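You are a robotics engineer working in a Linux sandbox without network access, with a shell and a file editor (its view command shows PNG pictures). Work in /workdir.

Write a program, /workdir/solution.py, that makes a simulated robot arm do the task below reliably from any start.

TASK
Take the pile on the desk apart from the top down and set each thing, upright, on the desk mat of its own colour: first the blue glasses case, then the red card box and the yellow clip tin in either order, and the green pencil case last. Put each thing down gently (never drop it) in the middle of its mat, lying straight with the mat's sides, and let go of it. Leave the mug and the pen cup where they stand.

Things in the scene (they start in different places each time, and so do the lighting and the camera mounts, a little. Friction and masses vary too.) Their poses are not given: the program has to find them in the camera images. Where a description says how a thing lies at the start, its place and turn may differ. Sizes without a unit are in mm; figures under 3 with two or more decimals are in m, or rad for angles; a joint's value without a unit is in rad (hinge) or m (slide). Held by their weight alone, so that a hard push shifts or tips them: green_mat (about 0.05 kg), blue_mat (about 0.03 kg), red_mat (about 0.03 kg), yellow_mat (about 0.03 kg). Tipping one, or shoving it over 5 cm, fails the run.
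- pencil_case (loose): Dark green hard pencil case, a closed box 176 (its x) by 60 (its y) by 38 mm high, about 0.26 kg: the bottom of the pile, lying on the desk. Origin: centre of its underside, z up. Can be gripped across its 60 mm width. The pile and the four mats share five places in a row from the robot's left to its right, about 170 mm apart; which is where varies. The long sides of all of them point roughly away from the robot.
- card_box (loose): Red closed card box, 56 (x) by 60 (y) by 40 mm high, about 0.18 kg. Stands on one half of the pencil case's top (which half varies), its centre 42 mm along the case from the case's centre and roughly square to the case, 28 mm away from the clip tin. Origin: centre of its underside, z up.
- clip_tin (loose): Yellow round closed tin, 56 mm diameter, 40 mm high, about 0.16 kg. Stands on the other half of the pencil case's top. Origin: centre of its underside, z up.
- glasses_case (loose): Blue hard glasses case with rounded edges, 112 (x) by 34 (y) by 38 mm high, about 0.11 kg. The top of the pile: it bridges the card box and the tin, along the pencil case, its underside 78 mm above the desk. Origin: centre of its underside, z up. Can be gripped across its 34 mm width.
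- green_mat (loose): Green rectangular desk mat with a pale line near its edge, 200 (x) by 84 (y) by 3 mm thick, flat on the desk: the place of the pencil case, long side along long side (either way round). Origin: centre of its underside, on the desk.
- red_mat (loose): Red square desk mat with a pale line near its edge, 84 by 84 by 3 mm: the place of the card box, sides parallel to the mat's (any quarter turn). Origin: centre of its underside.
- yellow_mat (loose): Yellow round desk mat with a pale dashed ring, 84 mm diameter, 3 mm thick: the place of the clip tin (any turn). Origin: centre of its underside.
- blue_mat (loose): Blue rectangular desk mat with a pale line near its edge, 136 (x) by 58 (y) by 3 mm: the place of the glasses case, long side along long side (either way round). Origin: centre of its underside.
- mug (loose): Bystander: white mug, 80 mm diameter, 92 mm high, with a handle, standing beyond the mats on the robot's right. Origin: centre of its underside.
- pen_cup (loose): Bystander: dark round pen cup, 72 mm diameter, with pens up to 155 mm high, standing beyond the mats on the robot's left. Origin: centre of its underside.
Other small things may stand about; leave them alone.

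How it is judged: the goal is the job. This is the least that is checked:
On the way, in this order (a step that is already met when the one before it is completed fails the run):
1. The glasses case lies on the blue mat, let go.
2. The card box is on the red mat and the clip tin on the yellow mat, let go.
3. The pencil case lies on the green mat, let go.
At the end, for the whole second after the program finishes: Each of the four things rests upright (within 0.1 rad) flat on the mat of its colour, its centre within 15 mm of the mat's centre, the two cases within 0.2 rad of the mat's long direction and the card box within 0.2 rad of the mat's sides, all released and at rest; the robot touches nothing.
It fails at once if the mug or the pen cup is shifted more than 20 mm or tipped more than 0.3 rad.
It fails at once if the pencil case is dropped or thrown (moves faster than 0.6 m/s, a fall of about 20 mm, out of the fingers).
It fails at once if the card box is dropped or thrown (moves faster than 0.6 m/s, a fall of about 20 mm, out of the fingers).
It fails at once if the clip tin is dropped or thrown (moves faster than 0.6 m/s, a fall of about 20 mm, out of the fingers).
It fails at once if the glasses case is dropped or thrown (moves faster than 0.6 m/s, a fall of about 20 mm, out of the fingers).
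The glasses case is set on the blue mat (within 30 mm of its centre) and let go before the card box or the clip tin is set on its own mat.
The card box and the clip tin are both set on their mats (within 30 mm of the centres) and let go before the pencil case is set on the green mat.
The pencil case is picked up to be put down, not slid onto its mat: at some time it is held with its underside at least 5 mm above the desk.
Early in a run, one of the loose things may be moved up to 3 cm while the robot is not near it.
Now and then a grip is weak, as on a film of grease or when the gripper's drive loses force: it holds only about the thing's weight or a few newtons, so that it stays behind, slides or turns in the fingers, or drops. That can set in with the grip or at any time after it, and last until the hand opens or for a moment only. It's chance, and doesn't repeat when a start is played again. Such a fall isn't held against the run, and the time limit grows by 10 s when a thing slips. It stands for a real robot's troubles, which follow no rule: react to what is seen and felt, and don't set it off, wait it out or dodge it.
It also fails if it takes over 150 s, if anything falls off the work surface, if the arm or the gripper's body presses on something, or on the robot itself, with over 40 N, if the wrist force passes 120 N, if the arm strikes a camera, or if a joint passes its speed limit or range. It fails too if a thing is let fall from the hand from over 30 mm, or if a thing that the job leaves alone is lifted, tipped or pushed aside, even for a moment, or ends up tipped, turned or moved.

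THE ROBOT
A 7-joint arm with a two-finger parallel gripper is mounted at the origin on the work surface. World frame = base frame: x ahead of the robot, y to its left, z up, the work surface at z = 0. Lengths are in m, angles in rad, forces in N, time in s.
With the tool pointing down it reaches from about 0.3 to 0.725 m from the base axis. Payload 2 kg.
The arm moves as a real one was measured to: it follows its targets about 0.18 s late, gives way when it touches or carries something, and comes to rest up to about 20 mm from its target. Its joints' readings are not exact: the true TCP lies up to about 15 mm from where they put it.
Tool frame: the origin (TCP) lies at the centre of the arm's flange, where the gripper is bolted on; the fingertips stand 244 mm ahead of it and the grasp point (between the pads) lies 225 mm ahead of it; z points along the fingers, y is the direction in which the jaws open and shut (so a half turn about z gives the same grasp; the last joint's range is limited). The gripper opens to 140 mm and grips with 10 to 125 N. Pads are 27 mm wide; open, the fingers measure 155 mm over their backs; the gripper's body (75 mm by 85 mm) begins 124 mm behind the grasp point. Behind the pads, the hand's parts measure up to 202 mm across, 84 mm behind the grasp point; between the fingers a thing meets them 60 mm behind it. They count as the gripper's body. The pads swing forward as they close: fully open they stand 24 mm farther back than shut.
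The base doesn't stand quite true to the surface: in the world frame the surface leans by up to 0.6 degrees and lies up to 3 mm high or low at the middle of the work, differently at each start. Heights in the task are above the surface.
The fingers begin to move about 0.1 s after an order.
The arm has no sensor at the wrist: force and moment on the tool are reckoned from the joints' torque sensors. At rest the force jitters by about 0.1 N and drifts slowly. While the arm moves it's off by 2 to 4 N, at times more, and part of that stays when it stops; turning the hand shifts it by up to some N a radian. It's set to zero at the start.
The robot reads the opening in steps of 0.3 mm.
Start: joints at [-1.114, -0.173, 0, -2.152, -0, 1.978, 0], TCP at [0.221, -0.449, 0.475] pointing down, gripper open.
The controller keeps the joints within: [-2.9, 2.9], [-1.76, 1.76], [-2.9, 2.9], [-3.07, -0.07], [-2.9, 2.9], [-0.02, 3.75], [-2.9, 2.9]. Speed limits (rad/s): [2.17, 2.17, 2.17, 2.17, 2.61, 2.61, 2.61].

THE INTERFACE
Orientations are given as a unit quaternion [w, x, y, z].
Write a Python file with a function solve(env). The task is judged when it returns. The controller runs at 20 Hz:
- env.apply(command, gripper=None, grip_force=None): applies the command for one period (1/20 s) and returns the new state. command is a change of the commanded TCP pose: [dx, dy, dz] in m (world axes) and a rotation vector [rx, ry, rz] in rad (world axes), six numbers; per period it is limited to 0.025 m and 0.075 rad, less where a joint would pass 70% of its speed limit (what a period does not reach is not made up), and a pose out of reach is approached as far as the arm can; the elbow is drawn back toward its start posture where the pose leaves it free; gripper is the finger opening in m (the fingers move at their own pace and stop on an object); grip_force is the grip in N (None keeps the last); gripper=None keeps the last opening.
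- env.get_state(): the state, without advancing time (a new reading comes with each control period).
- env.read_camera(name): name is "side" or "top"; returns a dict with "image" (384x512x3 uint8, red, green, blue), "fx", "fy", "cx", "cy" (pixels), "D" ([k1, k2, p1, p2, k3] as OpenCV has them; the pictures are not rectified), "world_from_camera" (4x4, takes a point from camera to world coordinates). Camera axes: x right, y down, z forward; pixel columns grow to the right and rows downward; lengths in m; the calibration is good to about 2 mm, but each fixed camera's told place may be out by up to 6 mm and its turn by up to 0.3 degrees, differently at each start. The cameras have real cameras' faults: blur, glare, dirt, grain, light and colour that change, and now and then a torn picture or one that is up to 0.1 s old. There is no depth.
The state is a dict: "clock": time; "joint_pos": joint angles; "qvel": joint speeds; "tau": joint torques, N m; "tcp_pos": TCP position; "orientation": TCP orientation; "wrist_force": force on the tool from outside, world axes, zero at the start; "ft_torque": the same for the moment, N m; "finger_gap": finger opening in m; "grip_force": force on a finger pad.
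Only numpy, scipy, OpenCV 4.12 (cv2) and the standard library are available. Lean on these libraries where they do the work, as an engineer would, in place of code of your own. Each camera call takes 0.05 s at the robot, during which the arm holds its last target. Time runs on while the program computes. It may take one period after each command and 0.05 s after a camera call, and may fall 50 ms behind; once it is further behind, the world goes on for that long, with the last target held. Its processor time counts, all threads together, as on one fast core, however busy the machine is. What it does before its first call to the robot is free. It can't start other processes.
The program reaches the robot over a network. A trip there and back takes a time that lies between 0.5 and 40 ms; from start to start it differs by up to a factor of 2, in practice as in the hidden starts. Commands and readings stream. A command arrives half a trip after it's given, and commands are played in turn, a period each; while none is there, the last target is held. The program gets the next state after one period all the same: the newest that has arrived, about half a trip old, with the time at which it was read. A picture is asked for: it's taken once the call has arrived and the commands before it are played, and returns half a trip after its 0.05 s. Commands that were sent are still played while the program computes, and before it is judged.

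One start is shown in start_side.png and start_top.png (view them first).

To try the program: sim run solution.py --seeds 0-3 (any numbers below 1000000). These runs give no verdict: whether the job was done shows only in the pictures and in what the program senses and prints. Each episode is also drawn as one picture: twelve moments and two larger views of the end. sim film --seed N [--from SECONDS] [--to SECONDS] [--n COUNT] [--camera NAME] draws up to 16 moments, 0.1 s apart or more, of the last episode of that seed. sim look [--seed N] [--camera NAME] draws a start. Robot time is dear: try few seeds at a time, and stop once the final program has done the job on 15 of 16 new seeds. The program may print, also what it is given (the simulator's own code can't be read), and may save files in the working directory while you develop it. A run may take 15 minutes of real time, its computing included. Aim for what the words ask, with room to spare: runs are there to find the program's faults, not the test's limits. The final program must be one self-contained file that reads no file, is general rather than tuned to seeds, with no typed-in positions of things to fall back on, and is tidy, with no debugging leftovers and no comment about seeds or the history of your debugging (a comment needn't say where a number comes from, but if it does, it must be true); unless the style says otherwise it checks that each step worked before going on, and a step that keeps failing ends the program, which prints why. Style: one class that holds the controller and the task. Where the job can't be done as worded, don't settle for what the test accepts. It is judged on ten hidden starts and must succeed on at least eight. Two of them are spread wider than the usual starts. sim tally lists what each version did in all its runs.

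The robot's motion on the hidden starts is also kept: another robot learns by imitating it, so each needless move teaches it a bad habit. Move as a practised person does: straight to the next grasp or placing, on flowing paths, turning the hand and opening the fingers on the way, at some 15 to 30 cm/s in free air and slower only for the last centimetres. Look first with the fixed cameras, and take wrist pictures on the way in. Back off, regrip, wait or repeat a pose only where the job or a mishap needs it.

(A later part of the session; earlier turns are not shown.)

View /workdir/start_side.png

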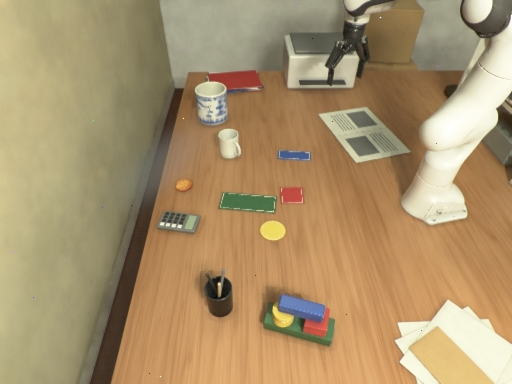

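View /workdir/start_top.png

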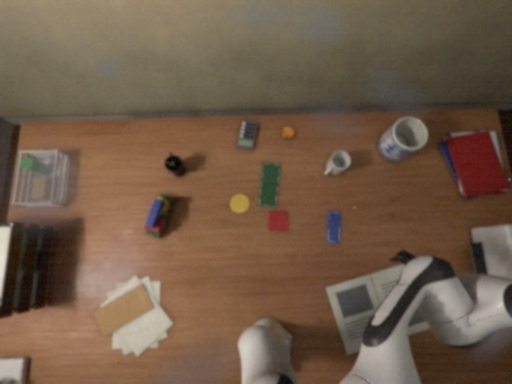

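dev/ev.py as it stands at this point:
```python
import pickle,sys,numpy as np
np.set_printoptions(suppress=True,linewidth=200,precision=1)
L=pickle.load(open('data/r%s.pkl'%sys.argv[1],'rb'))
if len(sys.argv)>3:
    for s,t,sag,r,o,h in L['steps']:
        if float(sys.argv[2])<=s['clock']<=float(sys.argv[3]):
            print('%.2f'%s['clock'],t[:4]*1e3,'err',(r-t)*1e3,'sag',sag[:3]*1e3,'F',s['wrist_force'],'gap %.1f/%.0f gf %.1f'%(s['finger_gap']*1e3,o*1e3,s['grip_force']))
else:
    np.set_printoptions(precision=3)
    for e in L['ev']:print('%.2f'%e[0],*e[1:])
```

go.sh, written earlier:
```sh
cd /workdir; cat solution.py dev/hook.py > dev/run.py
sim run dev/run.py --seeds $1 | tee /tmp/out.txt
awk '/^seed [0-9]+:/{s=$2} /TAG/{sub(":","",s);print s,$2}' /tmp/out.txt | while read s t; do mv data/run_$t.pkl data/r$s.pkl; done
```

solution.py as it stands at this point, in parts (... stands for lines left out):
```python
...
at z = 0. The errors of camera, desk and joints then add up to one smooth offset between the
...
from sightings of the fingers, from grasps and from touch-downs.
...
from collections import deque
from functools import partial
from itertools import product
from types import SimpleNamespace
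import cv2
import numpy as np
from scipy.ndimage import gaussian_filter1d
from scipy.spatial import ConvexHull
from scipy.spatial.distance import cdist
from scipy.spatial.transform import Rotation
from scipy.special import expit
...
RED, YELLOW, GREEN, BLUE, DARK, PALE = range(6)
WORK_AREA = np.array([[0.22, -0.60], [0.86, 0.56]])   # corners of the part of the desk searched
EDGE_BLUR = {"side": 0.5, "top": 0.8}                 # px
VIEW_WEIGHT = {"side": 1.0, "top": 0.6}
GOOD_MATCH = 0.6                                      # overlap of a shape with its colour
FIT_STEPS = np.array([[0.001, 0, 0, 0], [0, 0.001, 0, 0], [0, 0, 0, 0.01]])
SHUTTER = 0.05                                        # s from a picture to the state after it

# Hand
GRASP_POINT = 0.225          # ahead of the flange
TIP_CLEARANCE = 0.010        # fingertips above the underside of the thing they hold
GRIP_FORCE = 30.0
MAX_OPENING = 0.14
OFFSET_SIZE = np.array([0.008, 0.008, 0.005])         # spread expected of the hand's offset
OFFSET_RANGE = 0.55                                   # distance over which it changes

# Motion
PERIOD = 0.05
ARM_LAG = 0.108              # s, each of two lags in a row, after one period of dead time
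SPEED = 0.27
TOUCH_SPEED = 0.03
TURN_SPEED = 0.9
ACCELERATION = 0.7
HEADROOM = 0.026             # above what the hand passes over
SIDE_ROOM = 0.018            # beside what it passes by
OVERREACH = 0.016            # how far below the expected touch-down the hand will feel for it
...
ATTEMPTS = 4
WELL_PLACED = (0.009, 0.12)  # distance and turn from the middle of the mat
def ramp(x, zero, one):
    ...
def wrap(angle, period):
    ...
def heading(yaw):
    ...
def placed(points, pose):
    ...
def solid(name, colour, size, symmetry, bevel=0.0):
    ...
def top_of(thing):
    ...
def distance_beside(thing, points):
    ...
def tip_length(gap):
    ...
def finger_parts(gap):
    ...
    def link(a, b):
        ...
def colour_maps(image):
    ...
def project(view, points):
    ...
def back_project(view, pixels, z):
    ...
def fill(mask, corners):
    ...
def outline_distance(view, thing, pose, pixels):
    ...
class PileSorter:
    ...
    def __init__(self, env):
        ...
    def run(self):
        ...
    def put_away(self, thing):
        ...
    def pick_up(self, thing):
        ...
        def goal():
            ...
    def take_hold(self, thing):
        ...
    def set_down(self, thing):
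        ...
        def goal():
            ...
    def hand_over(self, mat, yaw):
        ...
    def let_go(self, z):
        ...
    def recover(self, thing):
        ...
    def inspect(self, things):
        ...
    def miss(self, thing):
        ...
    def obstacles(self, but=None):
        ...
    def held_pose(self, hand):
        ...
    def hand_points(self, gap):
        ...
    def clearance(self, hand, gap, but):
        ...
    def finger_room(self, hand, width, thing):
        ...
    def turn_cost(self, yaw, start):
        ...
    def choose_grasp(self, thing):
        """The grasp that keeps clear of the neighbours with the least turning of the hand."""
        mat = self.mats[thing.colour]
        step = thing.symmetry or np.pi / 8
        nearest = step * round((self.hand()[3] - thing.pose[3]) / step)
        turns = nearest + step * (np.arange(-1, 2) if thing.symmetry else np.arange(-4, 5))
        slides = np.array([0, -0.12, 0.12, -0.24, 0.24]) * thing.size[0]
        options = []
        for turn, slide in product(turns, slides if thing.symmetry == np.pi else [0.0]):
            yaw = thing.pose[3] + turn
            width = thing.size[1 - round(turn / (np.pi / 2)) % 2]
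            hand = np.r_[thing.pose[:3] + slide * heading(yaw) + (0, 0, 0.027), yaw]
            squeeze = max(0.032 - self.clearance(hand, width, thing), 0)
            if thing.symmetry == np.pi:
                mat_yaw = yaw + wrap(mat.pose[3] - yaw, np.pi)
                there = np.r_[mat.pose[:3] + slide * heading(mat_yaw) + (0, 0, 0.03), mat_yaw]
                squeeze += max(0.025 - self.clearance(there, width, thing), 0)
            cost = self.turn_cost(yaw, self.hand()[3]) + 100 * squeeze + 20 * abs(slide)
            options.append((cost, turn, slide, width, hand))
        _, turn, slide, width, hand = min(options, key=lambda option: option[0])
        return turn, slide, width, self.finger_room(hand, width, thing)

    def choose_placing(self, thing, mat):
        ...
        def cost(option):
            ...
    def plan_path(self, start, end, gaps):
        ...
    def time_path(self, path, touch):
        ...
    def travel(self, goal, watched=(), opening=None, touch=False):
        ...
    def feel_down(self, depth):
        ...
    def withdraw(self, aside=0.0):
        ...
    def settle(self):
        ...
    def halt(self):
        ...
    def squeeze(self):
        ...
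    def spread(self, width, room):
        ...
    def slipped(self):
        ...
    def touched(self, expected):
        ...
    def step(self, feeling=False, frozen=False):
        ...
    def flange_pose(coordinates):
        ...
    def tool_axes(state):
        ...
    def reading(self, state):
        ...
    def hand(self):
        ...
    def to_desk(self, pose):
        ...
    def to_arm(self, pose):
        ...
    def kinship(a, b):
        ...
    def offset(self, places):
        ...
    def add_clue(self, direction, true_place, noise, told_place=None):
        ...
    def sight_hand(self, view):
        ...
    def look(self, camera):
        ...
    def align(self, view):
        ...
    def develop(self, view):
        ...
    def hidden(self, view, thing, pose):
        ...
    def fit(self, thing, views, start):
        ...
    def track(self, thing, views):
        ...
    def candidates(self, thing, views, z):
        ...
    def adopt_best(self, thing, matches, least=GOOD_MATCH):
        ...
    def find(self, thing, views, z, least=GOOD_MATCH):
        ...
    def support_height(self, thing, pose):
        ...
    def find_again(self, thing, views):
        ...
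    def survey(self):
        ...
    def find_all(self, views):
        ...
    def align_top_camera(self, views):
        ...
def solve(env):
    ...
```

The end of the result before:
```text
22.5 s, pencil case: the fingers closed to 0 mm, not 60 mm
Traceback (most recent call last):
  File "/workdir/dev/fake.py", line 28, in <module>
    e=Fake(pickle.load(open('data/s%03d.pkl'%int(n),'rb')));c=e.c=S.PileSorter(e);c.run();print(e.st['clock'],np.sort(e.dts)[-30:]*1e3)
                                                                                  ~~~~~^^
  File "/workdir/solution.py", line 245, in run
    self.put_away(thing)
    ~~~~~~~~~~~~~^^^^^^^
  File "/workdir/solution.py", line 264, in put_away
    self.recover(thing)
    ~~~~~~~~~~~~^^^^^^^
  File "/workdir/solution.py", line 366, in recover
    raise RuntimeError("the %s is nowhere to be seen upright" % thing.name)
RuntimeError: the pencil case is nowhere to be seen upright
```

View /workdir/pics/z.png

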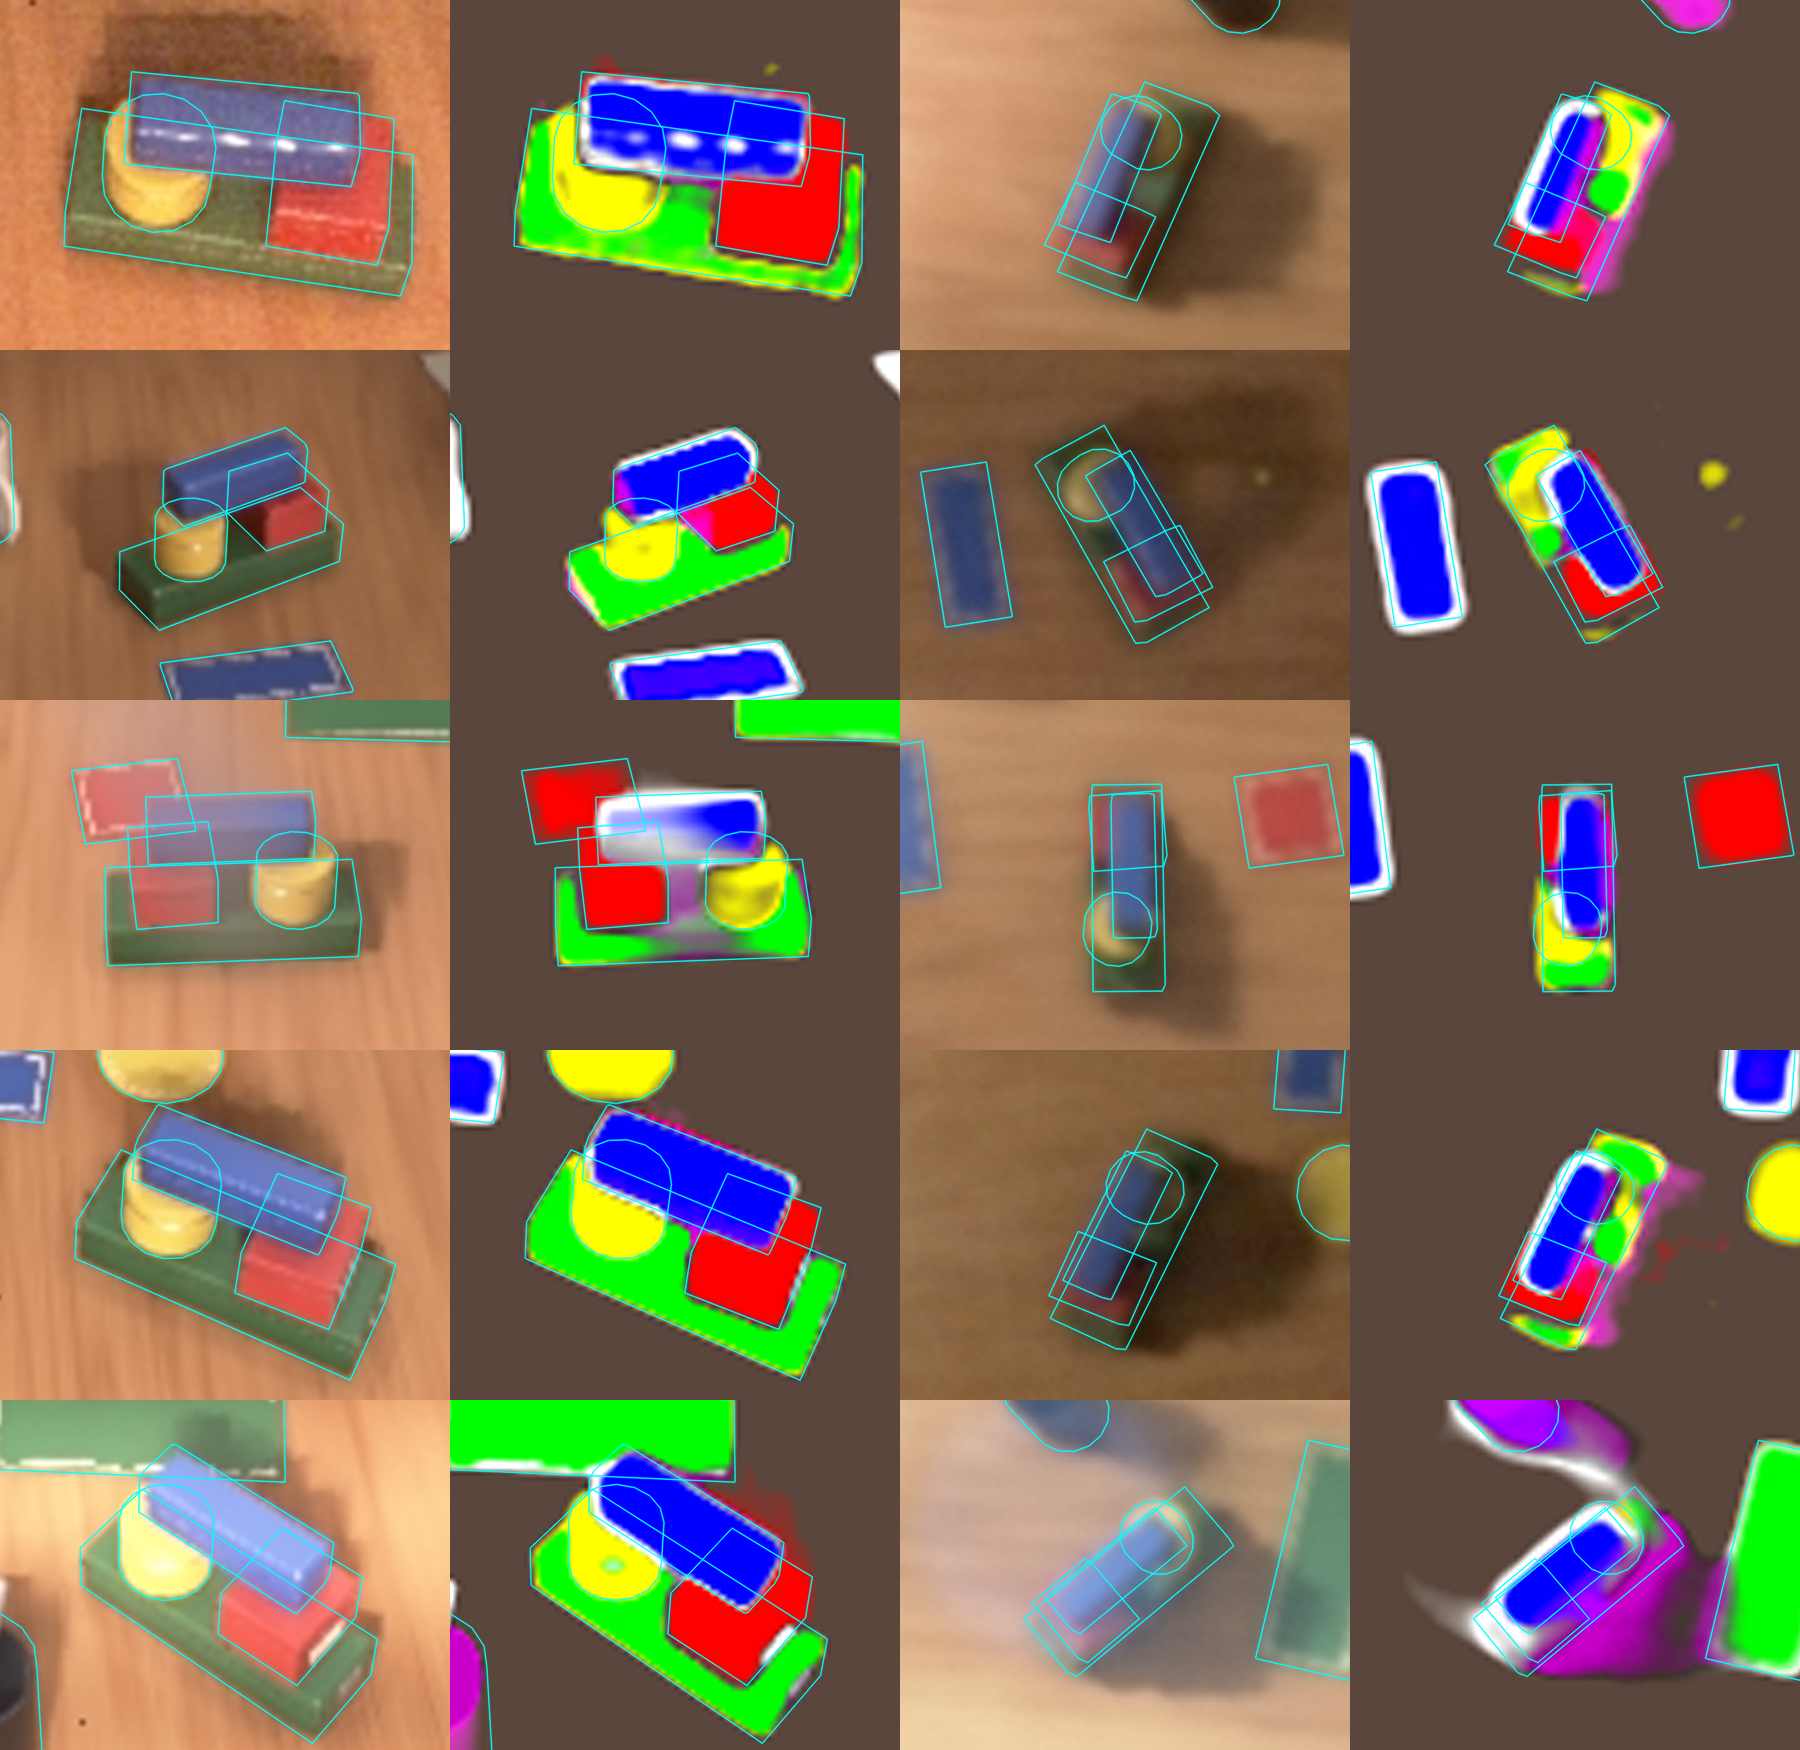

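```bash
cd /workdir; sed -i 's/-p)<.03:w/-p)<.04:w/; s/gf=30/gf=40/' dev/fake.py; sed -i 's/np.array(\[0, -0.12, 0.12, -0.24, 0.24\])/np.array([0, -0.09, 0.09, -0.18, 0.18])/; s/^GRIP_FORCE = 30.0/GRIP_FORCE = 40.0/' solution.py; OMP_NUM_THREADS=1 python3 dev/fake.py 1 3 0
```

View /workdir/pics/z.png

```text
glasses case: 0 mm and 0.00 rad from the middle of its mat
card box: 0 mm and 0.00 rad from the middle of its mat
clip tin: 0 mm and 0.00 rad from the middle of its mat
pencil case: 0 mm and 0.00 rad from the middle of its mat
26.50000000000024 [ 14.7  14.8  15.3  15.4  15.6  15.6  15.9  15.9  16.1  16.3  16.6  17.1  18.   18.1  19.   19.5  20.5  20.6  20.7  21.   21.5  21.9  23.5  23.6  23.9  25.7  28.4  28.7  35.3 708. ]
glasses case: 0 mm and 0.00 rad from the middle of its mat
card box: 0 mm and 0.00 rad from the middle of its mat
clip tin: 0 mm and 0.00 rad from the middle of its mat
pencil case: 0 mm and 0.00 rad from the middle of its mat
29.20000000000028 [ 17.1  17.1  17.1  17.3  17.4  17.7  17.8  18.1  18.2  18.6  18.7  19.3  20.1  20.3  20.4  21.2  21.7  21.7  21.7  22.5  23.1  23.4  23.5  23.6  24.5  29.2  29.2  30.3  31.6 647.5]
glasses case: 0 mm and 0.00 rad from the middle of its mat
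card box: 0 mm and 0.00 rad from the middle of its mat
clip tin: 0 mm and 0.00 rad from the middle of its mat
pencil case: 0 mm and 0.00 rad from the middle of its mat
24.750000000000217 [ 13.7  13.9  14.   14.1  14.1  14.1  14.2  14.3  14.3  14.7  14.8  15.   16.7  17.1  17.6  18.3  18.9  19.3  19.4  19.8  19.9  20.2  20.3  20.7  21.8  23.3  29.8  29.9  34.5 761.7]
```

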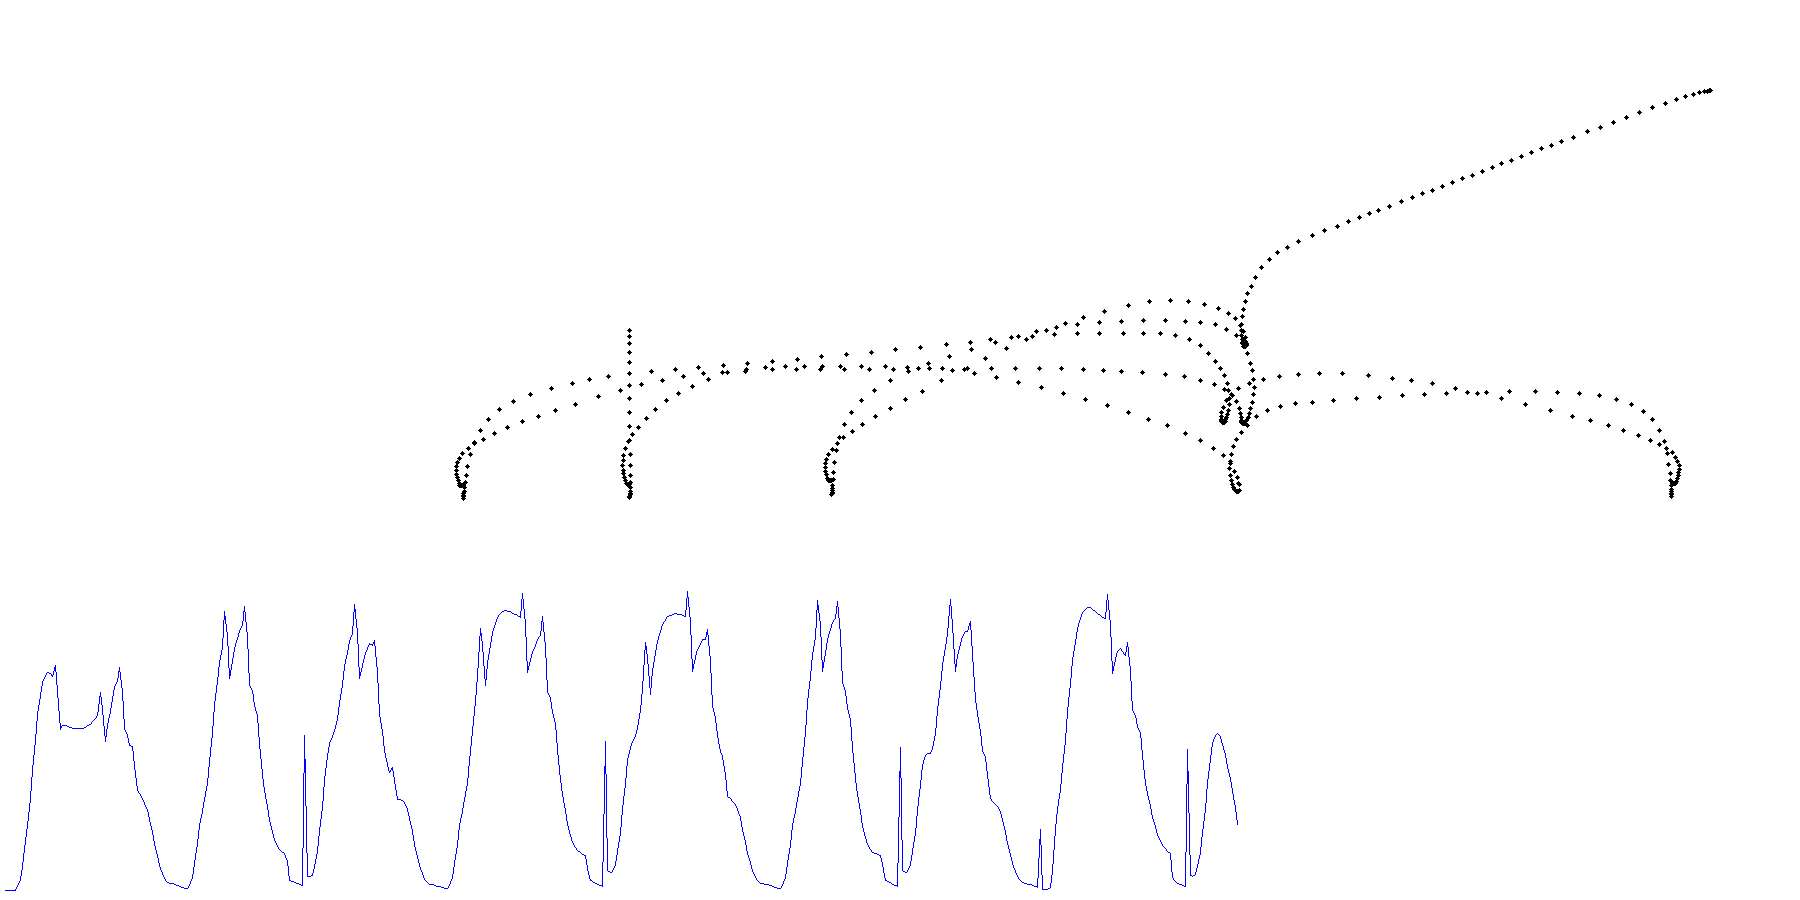

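```bash
cd /workdir; time bash dev/go.sh 0; python3 dev/ev.py 0
```

```text
seed 0: ran (27.49 s, 0.35 s of it while the program computed)
  peaks (forces smoothed over 0.04 s; joint_speed as a share of its limit): {'wrist_N': 8.0, 'joint_speed': 0.39}
  printed:
    glasses case: 3 mm and 0.00 rad from the middle of its mat
    card box: 6 mm and 0.00 rad from the middle of its mat
    clip tin: 5 mm and 0.00 rad from the middle of its mat
    pencil case: 7 mm and 0.01 rad from the middle of its mat
    TAG 3425382
seed 0 drawn, picture: /workdir/pics/film_26_0.png
1 run
0.17 clue hand [-0.96  0.22  0.17] innov -6.4 sd 1.4 [ 6.1 -1.4 -0.4]
0.17 clue hand [ 0.    0.43 -0.91] innov 4.2 sd 1.9 [ 6.3  1.7 -3.1]
0.17 travel [ 0.482 -0.192  0.106 -0.055]
1.27 track glasses case 2 step [ 0.1  0.6 -0.9] score 0.96<-0.94 seen 0.74 [ 0.1  0.2  0.  -3.6]
1.32 clue hand [-0.97  0.19  0.14] innov 1.0 sd 4.7 [ 6.   1.7 -3.1]
1.32 clue hand [ 0.01  0.46 -0.89] innov -1.7 sd 4.9 [ 6.   1.3 -2.9]
2.11 track glasses case 3 step [ 0.1  0.5 -0.5] score 0.96<-0.94 seen 0.74 [ 0.   0.2  0.  -1.9]
2.16 clue hand [-0.98  0.15  0.11] innov 2.0 sd 4.6 [ 4.7  1.1 -2.7]
2.16 clue hand [ 0.01  0.51 -0.86] innov 2.4 sd 4.7 [ 4.8  1.9 -3. ]
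2.50 track glasses case 4 step [ 0.   0.1 -0.2] score 0.96<-0.95 seen 0.74 [ 0.   0.   0.  -0.8]
2.55 clue hand [-0.99  0.13  0.09] innov 2.3 sd 5.2 [ 3.6  1.8 -2.9]
2.55 clue hand [ 0.01  0.54 -0.84] innov 1.3 sd 5.3 [ 3.6  2.2 -3. ]
2.80 track glasses case 5 step [-0.   0.4 -0.3] score 0.94<-0.93 seen 0.63 [-0.   0.1  0.  -1. ]
2.85 clue hand [-0.99  0.11  0.07] innov 2.0 sd 3.3 [ 2.   2.1 -3. ]
2.85 clue hand [ 0.01  0.56 -0.83] innov 1.3 sd 4.5 [ 2.1  2.6 -3.1]
3.05 end arrived [-2.1  0.6  9.  20.7]
3.65 clue hand [-0.99  0.1   0.06] innov 0.9 sd 1.3 [ 1.1  2.5 -3.1]
3.65 clue hand [ 0.02  0.58 -0.81] innov -1.3 sd 1.8 [ 1.   1.4 -2.8]
3.65 clue FEEL [0.06 1.   0.  ] innov 6.4 sd 1.8 [1.8 7.1 0.6]
3.65 HOLD glasses case [ -2.6   0.  -33.    0. ] gap 32.6 f 40.0 score 0.94 seen 0.56
3.65 travel [ 0.523  0.037  0.02  -0.218]
3.65 track blue mat 6 step [-0.2 -0.1 -0.2] score 0.97<-0.97 seen 0.60 [-0.1 -0.   0.  -0.8]
4.49 track blue mat 7 step [-0.1 -0.  -0. ] score 0.97<-0.97 seen 0.60 [-0. -0.  0. -0.]
4.54 clue hand [-0.99  0.09  0.05] innov -1.2 sd 1.7 [1.7 7.1 0.7]
4.54 clue hand [ 0.02  0.59 -0.8 ] innov 1.2 sd 8.4 [1.7 7.1 0.7]
4.88 track blue mat 8 step [-0.   0.   0.1] score 0.97<-0.97 seen 0.60 [-0.   0.   0.   0.2]
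4.93 clue hand [-0.99  0.09  0.06] innov 0.8 sd 1.3 [0.3 6.9 1. ]
4.93 clue hand [ 0.02  0.65 -0.76] innov 2.8 sd 8.8 [0.3 7.  0.8]
5.13 track blue mat 9 step [-0.4 -0.2  0.5] score 0.97<-0.97 seen 0.57 [-0.1 -0.1  0.   2. ]
5.18 clue hand [-0.99  0.09  0.06] innov -0.2 sd 1.2 [-0.2  6.8  1. ]
5.18 clue hand [ 0.02  0.69 -0.73] innov 2.5 sd 6.8 [-0.2  7.1  0.8]
5.93 end touched [ 2.4 -3.  16.4 -1.3]
5.93 clue FEEL [0. 0. 1.] innov -0.4 sd 1.5 [-0.6  6.8  0.5]
6.03 clue hand [-1.    0.08  0.05] innov 0.5 sd 1.2 [-0.9  6.8  0.5]
6.03 clue hand [ 0.02  0.71 -0.7 ] innov 1.5 sd 1.7 [-0.8  8.   0.4]
6.23 LETGO glasses case [ 3.1 -0.9  3.  -0.7]
6.23 travel [ 0.528 -0.19   0.063 -0.013]
7.28 track card box 11 step [-0.4 -0.4  1.3] score 0.78<-0.77 seen 0.37 [-0.1 -0.1  0.   1.9]
7.33 clue hand [-1.    0.08  0.04] innov 0.2 sd 1.2 [0.4 7.8 0.3]
7.33 clue hand [ 0.02  0.63 -0.77] innov 1.2 sd 8.6 [0.4 7.9 0.3]
7.67 track card box 12 step [ 0.3  0.9 -1.1] score 0.81<-0.80 seen 0.57 [ 0.1  0.4  0.  -3.8]
7.72 clue hand [-1.    0.08  0.04] innov -0.2 sd 1.8 [1.4 7.5 0.2]
7.72 clue hand [ 0.02  0.59 -0.8 ] innov -0.9 sd 4.6 [1.4 7.5 0.3]
7.96 track card box 13 step [ 0.1  0.5 -0.6] score 0.83<-0.81 seen 0.69 [ 0.   0.2  0.  -2.7]
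8.01 clue hand [-1.    0.07  0.04] innov -0.5 sd 1.6 [1.7 7.3 0.3]
8.01 clue hand [ 0.02  0.59 -0.81] innov 0.9 sd 2.9 [1.7 7.4 0.2]
8.26 end arrived [-2.9  4.7  4.7  1.3]
9.31 clue hand [-1.    0.07  0.03] innov -0.2 sd 1.3 [1.6 7.3 0.2]
9.31 clue hand [ 0.02  0.61 -0.8 ] innov -1.3 sd 1.9 [1.6 7.1 0.6]
9.31 clue FEEL [0.02 1.   0.  ] innov -1.2 sd 1.9 [1.5 6.6 0.3]
9.31 HOLD card box [ -3.4   0.  -27.4  -0. ] gap 58.9 f 41.9 score 0.67 seen 0.53
9.31 travel [ 0.442  0.242  0.014 -0.12 ]
9.31 track red mat 14 step [ 9.2 13.1 -3.4] score 0.81<-0.64 seen 0.99 [  9.2  13.1   0.  -33.5]
10.11 track red mat 15 step [ 0.2  0.1 -0.4] score 0.81<-0.82 seen 0.99 [ 0.1  0.   0.  -1.8]
10.16 clue hand [-1.    0.07  0.04] innov -0.2 sd 2.1 [1.3 7.1 0.2]
10.16 clue hand [ 0.02  0.59 -0.8 ] innov -4.0 sd 2.5 [1.3 6.8 0.7]
11.00 track red mat 16 step [ 0.1  0.2 -0.1] score 0.82<-0.82 seen 0.99 [ 0.   0.1  0.  -0.6]
11.05 clue hand [-0.99  0.11  0.08] innov 0.5 sd 3.2 [-0.8  7.9  0.3]
11.05 clue hand [ 0.02  0.71 -0.71] innov -0.2 sd 8.0 [-0.8  7.9  0.3]
11.39 track red mat 17 step [ 0.1  0.4 -0.1] score 0.82<-0.82 seen 1.00 [ 0.   0.2  0.  -0.3]
11.44 clue hand [-0.99  0.14  0.1 ] innov 1.0 sd 3.3 [-1.7  8.   0.1]
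11.44 clue hand [ 0.03  0.76 -0.65] innov -1.6 sd 8.7 [-1.7  7.9  0.1]
11.63 track red mat 18 step [-0.3 -1.2  2. ] score 0.80<-0.81 seen 0.74 [-0.1 -0.3  0.   5.5]
11.68 clue hand [-0.98  0.15  0.11] innov 1.6 sd 2.0 [-2.8  8.   0.1]
11.68 clue hand [ 0.03  0.79 -0.62] innov -2.2 sd 6.3 [-2.8  7.6  0.1]
12.43 end touched [ 4.6 -2.  17.3 -1.3]
12.43 clue FEEL [0. 0. 1.] innov -1.3 sd 1.5 [-3.3  7.1 -0.8]
12.53 clue hand [-0.98  0.14  0.11] innov -0.7 sd 1.0 [-2.8  7.  -0.8]
12.53 clue hand [ 0.03  0.81 -0.59] innov -2.1 sd 1.4 [-3.   5.1 -0.7]
12.73 LETGO card box [ 5.  -3.7  3.  -0.5]
12.73 travel [ 0.442 -0.183  0.064 -0.167]
13.63 track clip tin 20 step [-0.8 -0.4  0.6] score 0.00<-0.00 seen 0.04 [0. 0. 0. 0.]
13.68 clue hand [-0.98  0.14  0.1 ] innov 1.6 sd 1.6 [-2.9  5.5 -0.5]
13.68 clue hand [ 0.03  0.76 -0.65] innov 1.8 sd 10.0 [-2.9  5.5 -0.5]
14.53 track clip tin 21 step [ 0.4 -1.1 -0.6] score 0.86<-0.86 seen 0.38 [ 0.1 -0.3  0.  -4. ]
14.57 clue hand [-0.99  0.13  0.09] innov -0.5 sd 1.2 [ 0.3  6.8 -0. ]
14.57 clue hand [ 0.02  0.65 -0.76] innov -0.2 sd 8.3 [ 0.3  6.7 -0. ]
14.92 track clip tin 22 step [ 0.3 -2.  -3.2] score 0.84<-0.83 seen 0.47 [  0.1  -0.7   0.  -10.9]
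14.97 clue hand [-0.99  0.13  0.09] innov 0.5 sd 1.2 [1.6 6.9 0.1]
14.97 clue hand [ 0.02  0.61 -0.8 ] innov 1.2 sd 6.8 [1.6 6.9 0.1]
15.21 track clip tin 23 step [0.3 0.3 0.6] score 0.86<-0.85 seen 0.68 [0.1 0.1 0.  2. ]
15.26 clue hand [-0.99  0.13  0.09] innov 0.2 sd 1.7 [2.3 6.8 0.1]
15.26 clue hand [ 0.02  0.59 -0.81] innov -1.3 sd 2.1 [2.3 6.7 0.3]
15.51 end arrived [-6.   3.3  7.4  6.5]
16.26 clue hand [-0.99  0.12  0.08] innov 0.9 sd 1.3 [1.9 6.7 0.4]
16.26 clue hand [ 0.02  0.61 -0.79] innov -0.9 sd 1.9 [1.9 6.6 0.5]
16.26 clue FEEL [0.17 0.99 0.  ] innov 5.1 sd 2.0 [2.2 7.8 1.2]
16.26 HOLD clip tin [ -5.2   0.  -27.8  -0. ] gap 54.1 f 41.3 score 0.66 seen 0.51
16.26 travel [ 0.441 -0.43   0.015 -0.166]
16.26 track yellow mat 24 step [-1.1  0.6  0.7] score 0.59<-0.60 seen 0.31 [0. 0. 0. 0.]
17.11 track yellow mat 25 step [-2.3 -1.1 -1. ] score 0.78<-0.77 seen 0.46 [-0.6 -0.2  0.  -7.3]
17.16 clue hand [-0.99  0.12  0.08] innov 0.2 sd 1.5 [3.2 7.7 1.2]
17.16 clue hand [ 0.01  0.57 -0.82] innov 1.3 sd 8.4 [3.2 7.7 1.2]
17.50 track yellow mat 26 step [-1.6 -0.4 -0.7] score 0.69<-0.69 seen 0.40 [-0.4 -0.1  0.  -3.9]
17.55 clue hand [-0.99  0.11  0.07] innov 0.2 sd 3.1 [4.1 7.5 1.3]
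17.55 clue hand [ 0.01  0.55 -0.84] innov 0.6 sd 2.2 [4.1 7.6 1.2]
17.74 track yellow mat 27 step [0.  0.5 2.4] score 0.50<-0.51 seen 0.54 [0. 0. 0. 0.]
17.79 clue hand [-0.99  0.11  0.07] innov 2.7 sd 2.2 [3.4 7.3 1.2]
17.79 clue hand [ 0.01  0.54 -0.84] innov 3.9 sd 2.4 [3.5 8.3 0.5]
18.59 end touched [ 1.3  5.2 14.5 -2.7]
18.59 clue FEEL [0. 0. 1.] innov 1.5 sd 1.5 [3.4 9.4 1.4]
18.69 clue hand [-0.99  0.1   0.07] innov -1.9 sd 1.5 [4.4 9.3 1.4]
18.69 clue hand [ 0.01  0.54 -0.84] innov 1.5 sd 2.2 [4.4 9.9 1.2]
18.89 LETGO clip tin [   2.2    5.     3.  -176.6]
18.89 travel [ 0.483 -0.189  0.025 -0.036]
19.94 track pencil case 29 step [ 0.4  0.2 -0.2] score 0.97<-0.96 seen 0.99 [ 0.2  0.1  0.  -1. ]
19.99 clue hand [-0.99  0.1   0.06] innov -0.6 sd 1.8 [4.1 9.2 1.4]
19.99 clue hand [ 0.01  0.54 -0.84] innov -1.8 sd 9.8 [4.1 9.2 1.4]
20.38 track pencil case 30 step [ 0.2  0.3 -0.2] score 0.97<-0.96 seen 0.89 [ 0.1  0.1  0.  -0.7]
20.43 clue hand [-0.99  0.1   0.06] innov -0.2 sd 1.3 [2.7 8.7 1.4]
20.43 clue hand [ 0.02  0.59 -0.81] innov 2.1 sd 4.2 [2.7 8.7 1.4]
20.68 track pencil case 31 step [ 0.1  0.2 -0.2] score 0.96<-0.96 seen 0.89 [ 0.   0.1  0.  -0.6]
20.73 clue hand [-0.99  0.1   0.06] innov -0.2 sd 1.4 [2.2 8.4 1.3]
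20.73 clue hand [ 0.02  0.6  -0.8 ] innov 1.7 sd 3.9 [2.2 8.4 1.3]
20.93 end arrived [-7.3 -0.5 16.6  1.4]
21.92 clue hand [-0.99  0.09  0.06] innov 0.2 sd 1.3 [1.8 8.6 1.3]
21.92 clue hand [ 0.02  0.62 -0.78] innov 2.1 sd 1.9 [1.8 8.9 1.1]
21.92 clue FEEL [0.04 1.   0.  ] innov 1.3 sd 1.2 [1.8 9.4 1.3]
21.92 HOLD pencil case [ -3.9   0.  -27.4  -0. ] gap 58.6 f 43.5 score 0.95 seen 0.81
21.92 travel [0.652 0.15  0.014 0.107]
21.92 track green mat 32 step [-0.1  0.   0. ] score 0.98<-0.95 seen 0.80 [-0.   0.   0.   0.1]
22.47 track green mat 33 step [-0.  0.  0.] score 0.98<-0.95 seen 0.80 [-0.   0.   0.   0.1]
22.52 clue hand [-0.99  0.09  0.06] innov 0.9 sd 1.7 [1.7 9.3 1.3]
22.52 clue hand [ 0.02  0.62 -0.78] innov -0.2 sd 2.1 [1.7 9.3 1.3]
23.37 track green mat 34 step [-0.1  0.1  0. ] score 0.98<-0.95 seen 0.80 [-0.  0.  0. -0.]
23.42 clue hand [-1.    0.05  0.02] innov 1.8 sd 4.8 [-0.8  5.9  0.8]
23.42 clue hand [ 0.02  0.67 -0.74] innov 0.8 sd 6.5 [-0.8  5.9  0.8]
23.76 track green mat 35 step [-0.   0.3  0. ] score 0.98<-0.94 seen 0.79 [-0.   0.1  0.   0.1]
23.81 clue hand [-1.    0.02 -0.01] innov 0.8 sd 4.6 [-1.9  4.9  0.4]
23.81 clue hand [ 0.02  0.71 -0.7 ] innov 4.2 sd 7.1 [-1.9  5.1  0.3]
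24.00 track green mat 36 step [-0.2 -1.2  0.7] score 0.97<-0.95 seen 0.49 [-0.1 -0.2  0.   1. ]
24.05 clue hand [-1.    0.01 -0.02] innov -0.2 sd 2.4 [-2.4  4.7  0. ]
24.05 clue hand [ 0.03  0.74 -0.67] innov 5.9 sd 6.7 [-2.4  5.1 -0.1]
24.65 end touched [ 3.2 -6.3 18.9 -4.1]
24.65 clue FEEL [0. 0. 1.] innov -2.9 sd 1.5 [-2.5  4.7 -1.8]
24.74 clue hand [-1.    0.   -0.03] innov 0.2 sd 1.1 [-2.6  4.6 -1.8]
24.74 clue hand [ 0.03  0.76 -0.65] innov 8.1 sd 1.8 [-2.6  5.4 -1.9]
24.94 LETGO pencil case [ 4.3 -3.9  3.  -0.1]
24.94 travel [0.652 0.15  0.116 0.109]
25.84 end arrived [  2.1   0.3   3.9 -10.1]
26.03 track glasses case 38 step [ 3.3 -0.2 -4.2] score 0.87<-0.83 seen 0.22 [ 0.2  0.   0.  -0.3]
26.03 track card box 38 step [-1.3  0.2 -5.1] score 0.77<-0.74 seen 0.23 [-0.7  0.1  0.  -2.4]
26.03 track clip tin 38 step [0.4 0.8 0. ] score 0.00<-0.00 seen 0.00 [0. 0. 0. 0.]
26.03 track pencil case 38 step [-1.   9.9  0.5] score 0.78<-0.39 seen 0.18 [-1.   9.9  0.   5.5]

real	1m3.164s
user	0m0.061s
sys	0m0.008s
```

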